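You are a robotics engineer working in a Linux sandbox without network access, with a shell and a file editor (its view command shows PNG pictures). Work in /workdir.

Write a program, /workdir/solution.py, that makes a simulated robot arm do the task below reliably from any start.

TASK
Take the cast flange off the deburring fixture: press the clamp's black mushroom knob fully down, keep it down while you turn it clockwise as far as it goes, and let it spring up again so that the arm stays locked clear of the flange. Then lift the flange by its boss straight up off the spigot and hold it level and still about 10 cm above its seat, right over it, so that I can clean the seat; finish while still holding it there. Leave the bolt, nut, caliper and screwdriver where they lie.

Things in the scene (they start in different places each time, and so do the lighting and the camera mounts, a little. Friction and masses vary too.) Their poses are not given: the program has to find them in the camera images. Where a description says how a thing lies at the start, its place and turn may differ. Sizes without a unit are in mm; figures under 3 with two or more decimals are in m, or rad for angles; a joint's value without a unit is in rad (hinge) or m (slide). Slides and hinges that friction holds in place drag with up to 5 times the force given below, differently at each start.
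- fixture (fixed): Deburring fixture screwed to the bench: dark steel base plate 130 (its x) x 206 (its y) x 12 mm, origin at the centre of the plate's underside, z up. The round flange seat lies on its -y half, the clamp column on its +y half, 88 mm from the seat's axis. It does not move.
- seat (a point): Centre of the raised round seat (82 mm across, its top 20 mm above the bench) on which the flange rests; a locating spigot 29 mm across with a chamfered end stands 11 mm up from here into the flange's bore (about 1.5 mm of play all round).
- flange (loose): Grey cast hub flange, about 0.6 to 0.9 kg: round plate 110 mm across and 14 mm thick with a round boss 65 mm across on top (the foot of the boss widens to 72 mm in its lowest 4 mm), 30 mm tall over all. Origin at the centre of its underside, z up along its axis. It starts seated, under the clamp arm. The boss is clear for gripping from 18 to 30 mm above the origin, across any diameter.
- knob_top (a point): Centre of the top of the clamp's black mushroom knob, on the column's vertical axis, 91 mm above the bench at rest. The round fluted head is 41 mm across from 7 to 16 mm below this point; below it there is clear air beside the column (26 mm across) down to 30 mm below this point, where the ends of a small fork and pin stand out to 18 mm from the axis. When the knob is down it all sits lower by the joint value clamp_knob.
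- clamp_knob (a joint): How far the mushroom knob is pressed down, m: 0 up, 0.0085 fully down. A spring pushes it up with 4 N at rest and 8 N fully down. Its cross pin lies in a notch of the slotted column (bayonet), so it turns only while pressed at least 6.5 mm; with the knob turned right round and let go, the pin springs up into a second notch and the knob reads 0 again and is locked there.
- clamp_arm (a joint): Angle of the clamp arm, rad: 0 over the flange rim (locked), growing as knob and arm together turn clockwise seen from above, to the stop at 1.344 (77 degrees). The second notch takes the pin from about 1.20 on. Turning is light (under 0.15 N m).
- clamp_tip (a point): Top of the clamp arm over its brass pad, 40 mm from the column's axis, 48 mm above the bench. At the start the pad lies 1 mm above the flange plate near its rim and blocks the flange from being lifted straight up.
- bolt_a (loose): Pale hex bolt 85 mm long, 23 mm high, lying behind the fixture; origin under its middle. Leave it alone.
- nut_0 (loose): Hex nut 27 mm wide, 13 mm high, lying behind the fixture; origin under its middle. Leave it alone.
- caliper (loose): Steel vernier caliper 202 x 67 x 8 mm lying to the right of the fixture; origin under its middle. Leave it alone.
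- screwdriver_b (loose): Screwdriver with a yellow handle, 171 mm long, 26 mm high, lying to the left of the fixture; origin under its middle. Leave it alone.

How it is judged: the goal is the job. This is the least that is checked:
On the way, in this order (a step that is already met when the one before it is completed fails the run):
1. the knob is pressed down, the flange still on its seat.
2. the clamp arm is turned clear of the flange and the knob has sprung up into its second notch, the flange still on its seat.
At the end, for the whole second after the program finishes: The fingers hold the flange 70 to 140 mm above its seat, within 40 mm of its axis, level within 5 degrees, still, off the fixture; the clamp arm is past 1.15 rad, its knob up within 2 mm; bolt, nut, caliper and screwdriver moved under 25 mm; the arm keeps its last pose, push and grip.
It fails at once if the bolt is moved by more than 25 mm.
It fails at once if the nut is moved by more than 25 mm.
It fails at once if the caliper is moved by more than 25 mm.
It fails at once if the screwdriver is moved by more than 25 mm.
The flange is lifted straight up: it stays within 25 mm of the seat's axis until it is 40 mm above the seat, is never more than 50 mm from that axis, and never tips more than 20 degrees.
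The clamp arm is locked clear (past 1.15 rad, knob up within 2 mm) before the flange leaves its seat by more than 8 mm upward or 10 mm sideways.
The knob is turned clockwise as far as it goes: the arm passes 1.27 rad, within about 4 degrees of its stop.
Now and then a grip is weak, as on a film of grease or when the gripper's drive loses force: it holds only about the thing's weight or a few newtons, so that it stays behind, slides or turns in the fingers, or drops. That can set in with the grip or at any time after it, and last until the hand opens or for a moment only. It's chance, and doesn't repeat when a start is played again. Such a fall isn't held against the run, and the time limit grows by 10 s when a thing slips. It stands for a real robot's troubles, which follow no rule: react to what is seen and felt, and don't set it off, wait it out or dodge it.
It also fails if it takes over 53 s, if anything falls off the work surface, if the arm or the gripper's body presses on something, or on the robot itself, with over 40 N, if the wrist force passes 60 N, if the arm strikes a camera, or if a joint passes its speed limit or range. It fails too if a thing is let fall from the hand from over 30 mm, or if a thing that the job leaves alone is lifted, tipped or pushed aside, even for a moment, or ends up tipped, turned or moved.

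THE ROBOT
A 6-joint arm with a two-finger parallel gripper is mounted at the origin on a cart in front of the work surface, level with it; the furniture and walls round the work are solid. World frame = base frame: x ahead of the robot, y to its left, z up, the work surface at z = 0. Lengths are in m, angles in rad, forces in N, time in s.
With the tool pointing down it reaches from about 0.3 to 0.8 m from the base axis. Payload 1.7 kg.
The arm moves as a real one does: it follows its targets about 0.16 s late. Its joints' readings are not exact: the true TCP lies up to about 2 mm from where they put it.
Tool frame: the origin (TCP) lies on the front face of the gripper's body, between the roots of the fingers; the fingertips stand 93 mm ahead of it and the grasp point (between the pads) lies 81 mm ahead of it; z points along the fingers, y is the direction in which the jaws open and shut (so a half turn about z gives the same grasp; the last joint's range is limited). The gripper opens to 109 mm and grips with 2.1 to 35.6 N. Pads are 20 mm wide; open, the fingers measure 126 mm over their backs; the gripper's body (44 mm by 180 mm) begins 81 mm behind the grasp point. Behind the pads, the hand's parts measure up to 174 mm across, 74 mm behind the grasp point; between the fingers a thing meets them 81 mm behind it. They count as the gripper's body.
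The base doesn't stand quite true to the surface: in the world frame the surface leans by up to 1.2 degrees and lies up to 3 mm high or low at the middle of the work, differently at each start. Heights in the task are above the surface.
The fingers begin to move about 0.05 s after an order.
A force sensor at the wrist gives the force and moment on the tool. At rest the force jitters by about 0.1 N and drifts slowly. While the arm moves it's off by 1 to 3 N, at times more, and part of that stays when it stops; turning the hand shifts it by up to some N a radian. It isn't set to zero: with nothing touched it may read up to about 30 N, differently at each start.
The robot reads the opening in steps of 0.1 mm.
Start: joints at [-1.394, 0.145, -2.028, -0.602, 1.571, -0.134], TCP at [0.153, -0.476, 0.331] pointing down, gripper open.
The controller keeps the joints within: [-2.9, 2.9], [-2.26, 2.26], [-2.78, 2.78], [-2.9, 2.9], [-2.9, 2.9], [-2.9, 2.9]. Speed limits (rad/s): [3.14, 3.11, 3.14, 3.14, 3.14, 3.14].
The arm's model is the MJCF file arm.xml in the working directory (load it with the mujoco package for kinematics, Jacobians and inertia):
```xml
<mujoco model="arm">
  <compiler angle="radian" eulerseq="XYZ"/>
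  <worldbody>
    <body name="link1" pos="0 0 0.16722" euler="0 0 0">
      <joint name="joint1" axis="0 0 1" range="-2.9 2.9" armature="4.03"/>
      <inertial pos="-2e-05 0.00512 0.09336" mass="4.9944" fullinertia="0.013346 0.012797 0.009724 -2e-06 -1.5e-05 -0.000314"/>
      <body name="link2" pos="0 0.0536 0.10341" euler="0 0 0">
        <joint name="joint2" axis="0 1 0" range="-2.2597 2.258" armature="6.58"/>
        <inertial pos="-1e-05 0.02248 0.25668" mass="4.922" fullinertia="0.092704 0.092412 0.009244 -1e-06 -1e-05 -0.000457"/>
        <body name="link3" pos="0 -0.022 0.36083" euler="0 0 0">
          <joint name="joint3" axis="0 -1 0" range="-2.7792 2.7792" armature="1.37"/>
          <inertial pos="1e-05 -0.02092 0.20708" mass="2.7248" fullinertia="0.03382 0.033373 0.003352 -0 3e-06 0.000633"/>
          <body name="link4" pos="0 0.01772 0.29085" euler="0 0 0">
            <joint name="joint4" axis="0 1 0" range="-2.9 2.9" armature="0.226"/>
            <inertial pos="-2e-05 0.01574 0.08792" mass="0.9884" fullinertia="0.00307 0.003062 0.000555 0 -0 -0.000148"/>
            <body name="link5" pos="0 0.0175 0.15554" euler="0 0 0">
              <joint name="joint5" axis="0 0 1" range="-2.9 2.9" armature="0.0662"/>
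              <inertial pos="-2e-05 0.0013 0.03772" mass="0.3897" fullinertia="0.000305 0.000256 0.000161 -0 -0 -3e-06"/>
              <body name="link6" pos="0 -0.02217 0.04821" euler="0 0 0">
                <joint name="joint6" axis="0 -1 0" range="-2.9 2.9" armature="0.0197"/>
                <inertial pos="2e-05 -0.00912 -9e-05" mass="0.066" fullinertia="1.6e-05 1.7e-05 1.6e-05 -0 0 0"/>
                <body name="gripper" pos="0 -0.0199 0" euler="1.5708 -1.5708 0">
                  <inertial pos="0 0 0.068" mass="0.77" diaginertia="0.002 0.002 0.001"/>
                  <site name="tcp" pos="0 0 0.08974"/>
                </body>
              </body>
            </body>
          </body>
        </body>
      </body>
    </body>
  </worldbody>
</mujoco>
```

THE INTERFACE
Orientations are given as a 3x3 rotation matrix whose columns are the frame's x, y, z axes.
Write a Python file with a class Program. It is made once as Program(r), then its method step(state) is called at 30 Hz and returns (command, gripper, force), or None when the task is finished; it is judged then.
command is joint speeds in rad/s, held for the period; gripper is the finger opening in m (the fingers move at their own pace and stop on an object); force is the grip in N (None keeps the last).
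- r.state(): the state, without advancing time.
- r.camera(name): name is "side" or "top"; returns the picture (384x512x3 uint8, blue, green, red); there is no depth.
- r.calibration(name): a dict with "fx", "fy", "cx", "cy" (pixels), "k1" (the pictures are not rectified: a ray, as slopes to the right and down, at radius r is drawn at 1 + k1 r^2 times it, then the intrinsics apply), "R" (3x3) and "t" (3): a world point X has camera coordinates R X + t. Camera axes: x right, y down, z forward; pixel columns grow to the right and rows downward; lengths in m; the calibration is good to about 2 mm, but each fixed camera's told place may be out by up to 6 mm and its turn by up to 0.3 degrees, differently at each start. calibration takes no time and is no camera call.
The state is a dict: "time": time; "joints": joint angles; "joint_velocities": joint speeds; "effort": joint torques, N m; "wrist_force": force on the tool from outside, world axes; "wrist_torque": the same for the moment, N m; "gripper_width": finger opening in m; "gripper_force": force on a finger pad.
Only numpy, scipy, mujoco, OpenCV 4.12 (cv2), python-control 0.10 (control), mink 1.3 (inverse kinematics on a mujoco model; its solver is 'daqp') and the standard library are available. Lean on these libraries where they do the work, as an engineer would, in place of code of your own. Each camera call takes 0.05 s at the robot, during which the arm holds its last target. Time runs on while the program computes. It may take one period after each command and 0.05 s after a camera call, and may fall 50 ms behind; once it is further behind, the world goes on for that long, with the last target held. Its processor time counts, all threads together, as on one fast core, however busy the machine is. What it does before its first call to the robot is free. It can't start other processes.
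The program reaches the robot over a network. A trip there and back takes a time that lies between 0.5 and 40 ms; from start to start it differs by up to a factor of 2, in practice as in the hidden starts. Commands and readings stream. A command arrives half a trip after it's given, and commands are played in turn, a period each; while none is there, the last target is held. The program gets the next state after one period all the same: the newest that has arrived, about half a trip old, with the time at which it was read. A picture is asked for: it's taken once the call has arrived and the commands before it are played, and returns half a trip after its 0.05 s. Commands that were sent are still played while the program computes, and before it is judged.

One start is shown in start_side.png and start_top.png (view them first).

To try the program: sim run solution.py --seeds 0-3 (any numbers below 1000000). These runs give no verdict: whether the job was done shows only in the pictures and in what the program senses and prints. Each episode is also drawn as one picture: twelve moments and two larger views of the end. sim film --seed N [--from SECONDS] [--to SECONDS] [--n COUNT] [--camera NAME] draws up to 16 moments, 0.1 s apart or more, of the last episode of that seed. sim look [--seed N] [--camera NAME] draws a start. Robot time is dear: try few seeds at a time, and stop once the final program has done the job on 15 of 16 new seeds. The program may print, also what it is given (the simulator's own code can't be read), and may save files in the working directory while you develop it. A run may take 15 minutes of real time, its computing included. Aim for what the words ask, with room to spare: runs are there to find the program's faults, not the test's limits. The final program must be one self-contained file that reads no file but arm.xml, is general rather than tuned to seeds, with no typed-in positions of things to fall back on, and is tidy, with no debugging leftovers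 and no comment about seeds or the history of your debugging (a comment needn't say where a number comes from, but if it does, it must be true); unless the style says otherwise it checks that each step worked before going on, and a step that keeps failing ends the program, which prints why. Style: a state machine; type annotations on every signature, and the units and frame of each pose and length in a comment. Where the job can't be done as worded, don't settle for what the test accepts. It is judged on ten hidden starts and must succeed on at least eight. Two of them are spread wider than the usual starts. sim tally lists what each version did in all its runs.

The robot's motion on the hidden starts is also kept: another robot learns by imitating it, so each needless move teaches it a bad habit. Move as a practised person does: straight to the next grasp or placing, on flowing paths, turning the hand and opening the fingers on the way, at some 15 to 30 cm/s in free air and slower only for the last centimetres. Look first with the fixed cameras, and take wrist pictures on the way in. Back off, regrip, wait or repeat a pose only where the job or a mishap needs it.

View /workdir/start_side.png

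View /workdir/start_top.png

```bash
cd /workdir; ls -la; cat arm.xml | head -5; sim --help; nproc; python -V
```

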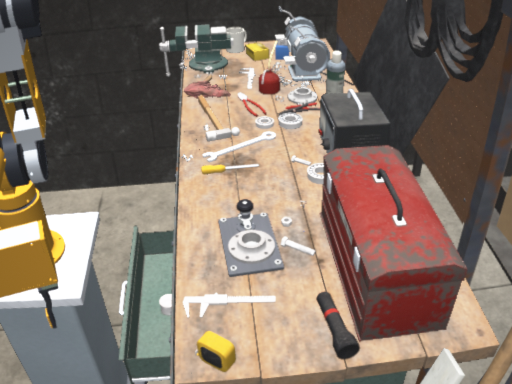

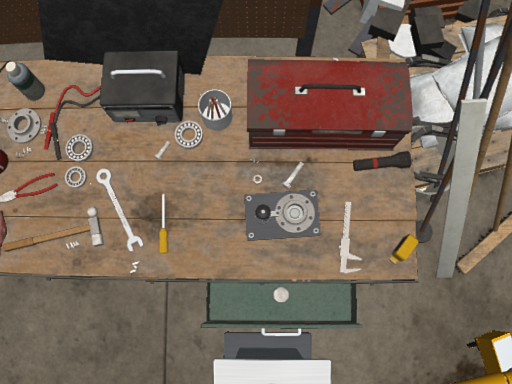

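```text
total 580
drwxr-xr-x  3 agent agent   4096 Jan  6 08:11 .
drwxr-xr-x 23 root  root    4096 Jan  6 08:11 ..
-rw-r--r--  1 agent agent   2083 Jan  1  1970 arm.xml
drwxr-xr-x  2 agent agent   4096 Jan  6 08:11 pics
-rw-r--r--  1 agent agent 278608 Jan  1  1970 start_side.png
-rw-r--r--  1 agent agent 291235 Jan  1  1970 start_top.png
<mujoco model="arm">
  <compiler angle="radian" eulerseq="XYZ"/>
  <worldbody>
    <body name="link1" pos="0 0 0.16722" euler="0 0 0">
      <joint name="joint1" axis="0 0 1" range="-2.9 2.9" armature="4.03"/>
usage: sim [-h] {run,look,film,tally} ...

positional arguments:
  {run,look,film,tally}

options:
  -h, --help            show this help message and exit
4
Python 3.13.15
```

```bash
cd /workdir; ls pics; for c in run look film tally; do sim $c --help; done
cat > grab.py <<'E'
import numpy as np, cv2, pickle, time, os
class Program:
    def __init__(s,r):
        s.r=r
        d={n:(r.camera(n),r.calibration(n)) for n in ('side','top')}
        d['state']=r.state()
        os.makedirs('data',exist_ok=True)
        k=len(os.listdir('data'))
        pickle.dump(d,open(f'data/{time.time():.3f}.pkl','wb'))
        print(d['side'][1],d['top'][1],d['state'])
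    def step(s,st): return None
E
```

```text
usage: sim run [-h] [--seeds SEEDS] [--film] program

positional arguments:
  program

options:
  -h, --help     show this help message and exit
  --seeds SEEDS
  --film
usage: sim look [-h] [--seed SEED] [--camera CAMERA]

options:
  -h, --help       show this help message and exit
  --seed SEED
  --camera CAMERA
usage: sim film [-h] [--seed SEED] [--from START] [--to STOP] [--n N]
                [--camera CAMERA]

options:
  -h, --help       show this help message and exit
  --seed SEED
  --from START
  --to STOP
  --n N
  --camera CAMERA
usage: sim tally [-h] [program]

positional arguments:
  program

options:
  -h, --help  show this help message and exit
```

```bash
cd /workdir; time sim run grab.py --seeds 0-7; ls pics data
```

```text
seed 0: ran (1.46 s)
  peaks (forces smoothed over 0.04 s; joint_speed as a share of its limit): {'wrist_N': 0.01, 'joint_speed': 0.0}
  printed:
    {'fx': 532.8364629375762, 'fy': 532.8364629375762, 'cx': 262.0982062954966, 'cy': 189.36879916093315, 'k1': -0.22685919735989174, 'R': array([[ 0.99530294, -0.09448656, -0.02107937],
           [-0.07136747, -0.5690056 , -0.81923092],
           [ 0.06541203,  0.81688733, -0.57307622]]), 't': array([-0.55502493,  0.13754635,  1.28076819])} {'fx': 503.24610036759566, 'fy': 503.24610036759566, 'cx': 256.2477431063944, 'cy': 192.5702811657799, 'k1': -0.17924955579366122, 'R': array([[ 2.59158491e-03, -9.99958188e-01, -8.76962640e-03],
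           [-9.84173807e-01, -9.96607002e-04, -1.77203062e-01],
           [ 1.77186913e-01,  9.09007338e-03, -9.84135239e-01]]), 't': array([0.07156283, 0.58942637, 1.29403387])} {'time': 0.15, 'joints': array([-1.39400177,  0.14558472, -2.02912751, -0.60191598,  1.57080547,
           -0.13399456]), 'joint_velocities': array([-0.00077352,  0.00051526, -0.00023316, -0.00062426, -0.00118067,
            0.00030344]), 'effort': array([-9.69392959e-02, -1.70745740e+01,  1.30882872e+01, -3.18109699e+00,
           -5.47960332e-03, -2.03735969e-02]), 'wrist_force': array([  6.50730848,  12.77309074, -21.34624532]), 'wrist_torque': array([ 0.43205299, -0.0204797 ,  0.12345838]), 'gripper_force': 0.0, 'gripper_width': 0.108777}
seed 1: ran (1.43 s)
  peaks (forces smoothed over 0.04 s; joint_speed as a share of its limit): {'wrist_N': 0.03, 'joint_speed': 0.0}
  printed:
    {'fx': 532.8364629375762, 'fy': 532.8364629375762, 'cx': 262.0982062954966, 'cy': 189.36879916093315, 'k1': -0.22685919735989174, 'R': array([[ 0.99690501, -0.07418957, -0.02600595],
           [-0.06580339, -0.60645927, -0.79238695],
           [ 0.0430153 ,  0.7916458 , -0.60946421]]), 't': array([-0.56051814,  0.11305829,  1.30373499])} {'fx': 503.24610036759566, 'fy': 503.24610036759566, 'cx': 256.2477431063944, 'cy': 192.5702811657799, 'k1': -0.17924955579366122, 'R': array([[-0.01901926, -0.99980547,  0.00522342],
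           [-0.9903983 ,  0.0181243 , -0.13705002],
           [ 0.13692869, -0.00777985, -0.99055036]]), 't': array([0.06643731, 0.55626533, 1.3110939 ])} {'time': 0.125, 'joints': array([-1.39401446,  0.14559689, -2.02910584, -0.60192676,  1.57077822,
           -0.13401864]), 'joint_velocities': array([ 4.01233653e-04, -4.79904388e-06,  1.89156807e-04,  1.76319138e-04,
           -4.54448776e-04,  3.68121310e-04]), 'effort': array([ 2.83112518e-01, -1.72511271e+01,  1.29738509e+01, -3.19203661e+00,
           -6.04429457e-04,  1.13418509e-02]), 'wrist_force': array([  1.97712238, -11.87441073,  -5.51540611]), 'wrist_torque': array([ 0.02068337, -0.00970658,  0.02878525]), 'gripper_force': 0.0, 'gripper_width': 0.108777}
seed 2: ran (1.43 s)
  peaks (forces smoothed over 0.04 s; joint_speed as a share of its limit): {'wrist_N': 0.01, 'joint_speed': 0.0}
  printed:
    {'fx': 532.8364629375762, 'fy': 532.8364629375762, 'cx': 262.0982062954966, 'cy': 189.36879916093315, 'k1': -0.22685919735989174, 'R': array([[ 0.99628253, -0.08540866, -0.01124658],
           [-0.05747602, -0.56177758, -0.82528932],
           [ 0.06416878,  0.82286773, -0.56459814]]), 't': array([-0.57381828,  0.15270478,  1.28788038])} {'fx': 503.24610036759566, 'fy': 503.24610036759566, 'cx': 256.2477431063944, 'cy': 192.5702811657799, 'k1': -0.17924955579366122, 'R': array([[-0.02899346, -0.99934192, -0.02179696],
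           [-0.98387598,  0.03238128, -0.1758963 ],
           [ 0.17648636,  0.01634566, -0.98416736]]), 't': array([0.07816022, 0.57069369, 1.3172959 ])} {'time': 0.125, 'joints': array([-1.39399337,  0.14557463, -2.02911851, -0.60192818,  1.57079617,
           -0.13398283]), 'joint_velocities': array([-0.00041643, -0.00021197,  0.00036434, -0.00034078, -0.00064058,
            0.00039369]), 'effort': array([-1.65139158e-01, -2.47037727e+01,  1.30989804e+01, -3.15728897e+00,
           -4.78426263e-03,  2.81310984e-02]), 'wrist_force': array([ -0.54390744,  -4.62625923, -18.17012307]), 'wrist_torque': array([ 0.08415763, -0.28472562,  0.0767428 ]), 'gripper_force': 0.0, 'gripper_width': 0.108777}
seed 3: ran (1.44 s)
  peaks (forces smoothed over 0.04 s; joint_speed as a share of its limit): {'wrist_N': 0.01, 'joint_speed': 0.0}
  printed:
    {'fx': 532.8364629375762, 'fy': 532.8364629375762, 'cx': 262.0982062954966, 'cy': 189.36879916093315, 'k1': -0.22685919735989174, 'R': array([[ 0.99608347, -0.0774957 ,  0.04256923],
           [-0.01086515, -0.58508852, -0.81089665],
           [ 0.08774777,  0.80725822, -0.583639  ]]), 't': array([-0.57408431,  0.09720486,  1.27700934])} {'fx': 503.24610036759566, 'fy': 503.24610036759566, 'cx': 256.2477431063944, 'cy': 192.5702811657799, 'k1': -0.17924955579366122, 'R': array([[-0.01220134, -0.99986821, -0.01070928],
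           [-0.9835932 ,  0.01392918, -0.17986213],
           [ 0.1799876 ,  0.00833901, -0.98363353]]), 't': array([0.06788425, 0.56746273, 1.30653676])} {'time': 0.1333, 'joints': array([-1.39400449,  0.14561212, -2.02912426, -0.60191709,  1.57080614,
           -0.1340187 ]), 'joint_velocities': array([-0.00076662,  0.00074696,  0.00059001, -0.0001616 , -0.00082959,
           -0.00029538]), 'effort': array([-3.54752315e-01, -1.72289462e+01,  1.29671807e+01, -3.12671801e+00,
           -1.90425598e-02,  2.94999197e-03]), 'wrist_force': array([ 5.92343816, -0.13393783,  0.3994852 ]), 'wrist_torque': array([-0.0171357 , -0.07295005,  0.03787006]), 'gripper_force': 0.0, 'gripper_width': 0.108777}
seed 4: ran (1.44 s)
  peaks (forces smoothed over 0.04 s; joint_speed as a share of its limit): {'wrist_N': 0.09, 'joint_speed': 0.0}
  printed:
    {'fx': 532.8364629375762, 'fy': 532.8364629375762, 'cx': 262.0982062954966, 'cy': 189.36879916093315, 'k1': -0.22685919735989174, 'R': array([[ 0.99697976, -0.07743988,  0.00586649],
           [-0.04158157, -0.59607576, -0.80185077],
           [ 0.0655921 ,  0.79918506, -0.59749554]]), 't': array([-0.57719499,  0.1261187 ,  1.29154614])} {'fx': 503.24610036759566, 'fy': 503.24610036759566, 'cx': 256.2477431063944, 'cy': 192.5702811657799, 'k1': -0.17924955579366122, 'R': array([[-0.03196097, -0.99946996,  0.00618841],
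           [-0.98511581,  0.03045449, -0.16917256],
           [ 0.16889443, -0.01150322, -0.98556702]]), 't': array([0.07229525, 0.59263605, 1.29204435])} {'time': 0.1333, 'joints': array([-1.3939921 ,  0.1455997 , -2.02907653, -0.60193028,  1.57079955,
           -0.13399094]), 'joint_velocities': array([-4.09403292e-04, -6.14170488e-04,  5.89329113e-04,  7.43078443e-05,
            1.25800529e-03, -4.82723939e-04]), 'effort': array([  0.23624088, -17.3523636 ,  17.70268777,  -3.14965873,
             0.04946038,   0.02280542]), 'wrist_force': array([-14.72846618,  -1.12852974,  -4.49342231]), 'wrist_torque': array([-0.06863704,  0.39502301,  0.10381986]), 'gripper_force': 0.0, 'gripper_width': 0.108777}
seed 5: ran (1.46 s)
  peaks (forces smoothed over 0.04 s; joint_speed as a share of its limit): {'wrist_N': 0.01, 'joint_speed': 0.0}
  printed:
    {'fx': 532.8364629375762, 'fy': 532.8364629375762, 'cx': 262.0982062954966, 'cy': 189.36879916093315, 'k1': -0.22685919735989174, 'R': array([[ 0.99780692, -0.06344471, -0.01887113],
           [-0.05131465, -0.56135263, -0.82598428],
           [ 0.04181097,  0.8251412 , -0.56337718]]), 't': array([-0.55653034,  0.1358455 ,  1.29779086])} {'fx': 503.24610036759566, 'fy': 503.24610036759566, 'cx': 256.2477431063944, 'cy': 192.5702811657799, 'k1': -0.17924955579366122, 'R': array([[-0.02005986, -0.99966243, -0.0165113 ],
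           [-0.98237131,  0.02277755, -0.18554727],
           [ 0.18586072,  0.01249818, -0.98249661]]), 't': array([0.06937258, 0.57852126, 1.3127764 ])} {'time': 0.15, 'joints': array([-1.39398797,  0.1455985 , -2.0291386 , -0.60192337,  1.57083345,
           -0.13400451]), 'joint_velocities': array([-1.57136484e-04,  2.31261648e-05,  4.35842543e-05, -9.04696675e-05,
            1.65028603e-04, -7.38075359e-05]), 'effort': array([-1.92151471e-01, -1.69452463e+01,  1.30869565e+01, -3.14734433e+00,
           -1.51703459e-02, -2.78805452e-02]), 'wrist_force': array([  2.92312977, -15.072939  ,  -2.86072963]), 'wrist_torque': array([-1.02973107, -0.09770697, -0.48051102]), 'gripper_force': 0.0, 'gripper_width': 0.108777}
seed 6: ran (1.45 s)
  peaks (forces smoothed over 0.04 s; joint_speed as a share of its limit): {'wrist_N': 0.08, 'joint_speed': 0.0}
  printed:
    {'fx': 532.8364629375762, 'fy': 532.8364629375762, 'cx': 262.0982062954966, 'cy': 189.36879916093315, 'k1': -0.22685919735989174, 'R': array([[ 0.99667908, -0.08094619, -0.00886133],
           [-0.05442959, -0.58130798, -0.8118611 ],
           [ 0.0605659 ,  0.8096473 , -0.58378337]]), 't': array([-0.56642529,  0.13986627,  1.30349254])} {'fx': 503.24610036759566, 'fy': 503.24610036759566, 'cx': 256.2477431063944, 'cy': 192.5702811657799, 'k1': -0.17924955579366122, 'R': array([[ 0.02451184, -0.99968915, -0.00455706],
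           [-0.98755696, -0.02350555, -0.15549513],
           [ 0.15533968,  0.00831183, -0.98782615]]), 't': array([0.03872967, 0.56761204, 1.32976092])} {'time': 0.1417, 'joints': array([-1.39401275,  0.14560318, -2.0290974 , -0.6019314 ,  1.57078744,
           -0.13399916]), 'joint_velocities': array([ 0.00017815,  0.00022496,  0.00019022, -0.00046907, -0.00047137,
           -0.00025759]), 'effort': array([  0.21559667, -17.17247109,  17.88797756,  -3.16777609,
             0.03395893,  -0.03429647]), 'wrist_force': array([-6.72366137, 16.8736492 ,  1.82001691]), 'wrist_torque': array([ 0.5212815 ,  0.2474729 , -0.48157336]), 'gripper_force': 0.0, 'gripper_width': 0.108777}
seed 7: ran (1.44 s)
  peaks (forces smoothed over 0.04 s; joint_speed as a share of its limit): {'wrist_N': 0.08, 'joint_speed': 0.0}
  printed:
    {'fx': 532.8364629375762, 'fy': 532.8364629375762, 'cx': 262.0982062954966, 'cy': 189.36879916093315, 'k1': -0.22685919735989174, 'R': array([[ 0.99744746, -0.06678503,  0.02526527],
           [-0.01604138, -0.55437527, -0.83211221],
           [ 0.06957908,  0.82958292, -0.55403153]]), 't': array([-0.56101322,  0.11162838,  1.28767419])} {'fx': 503.24610036759566, 'fy': 503.24610036759566, 'cx': 256.2477431063944, 'cy': 192.5702811657799, 'k1': -0.17924955579366122, 'R': array([[-0.01455982, -0.99983817,  0.01056586],
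           [-0.98558767,  0.01256958, -0.16869782],
           [ 0.16853771, -0.01286979, -0.98561119]]), 't': array([0.04354791, 0.56277757, 1.2902789 ])} {'time': 0.1333, 'joints': array([-1.39401855,  0.14559213, -2.02910273, -0.60193685,  1.57082206,
           -0.13398848]), 'joint_velocities': array([ 1.16772763e-04, -1.15681571e-04, -8.51665693e-04,  1.48707288e-03,
           -7.28083013e-04, -2.47941644e-05]), 'effort': array([-2.84969233e-01, -1.69581427e+01,  1.79075404e+01, -3.17240134e+00,
            7.37066368e-03,  2.57724620e-03]), 'wrist_force': array([  3.4802161 , -11.84276641,   1.2839    ]), 'wrist_torque': array([-0.27729156, -0.10717818, -0.11163191]), 'gripper_force': 0.0, 'gripper_width': 0.108777}
8 run
data:
1799223127.770.pkl
1799223128.702.pkl
1799223128.786.pkl
1799223128.902.pkl
1799223132.616.pkl
1799223133.382.pkl
1799223134.112.pkl
1799223134.438.pkl

pics:

real	0m19.784s
user	0m0.039s
sys	0m0.004s
```

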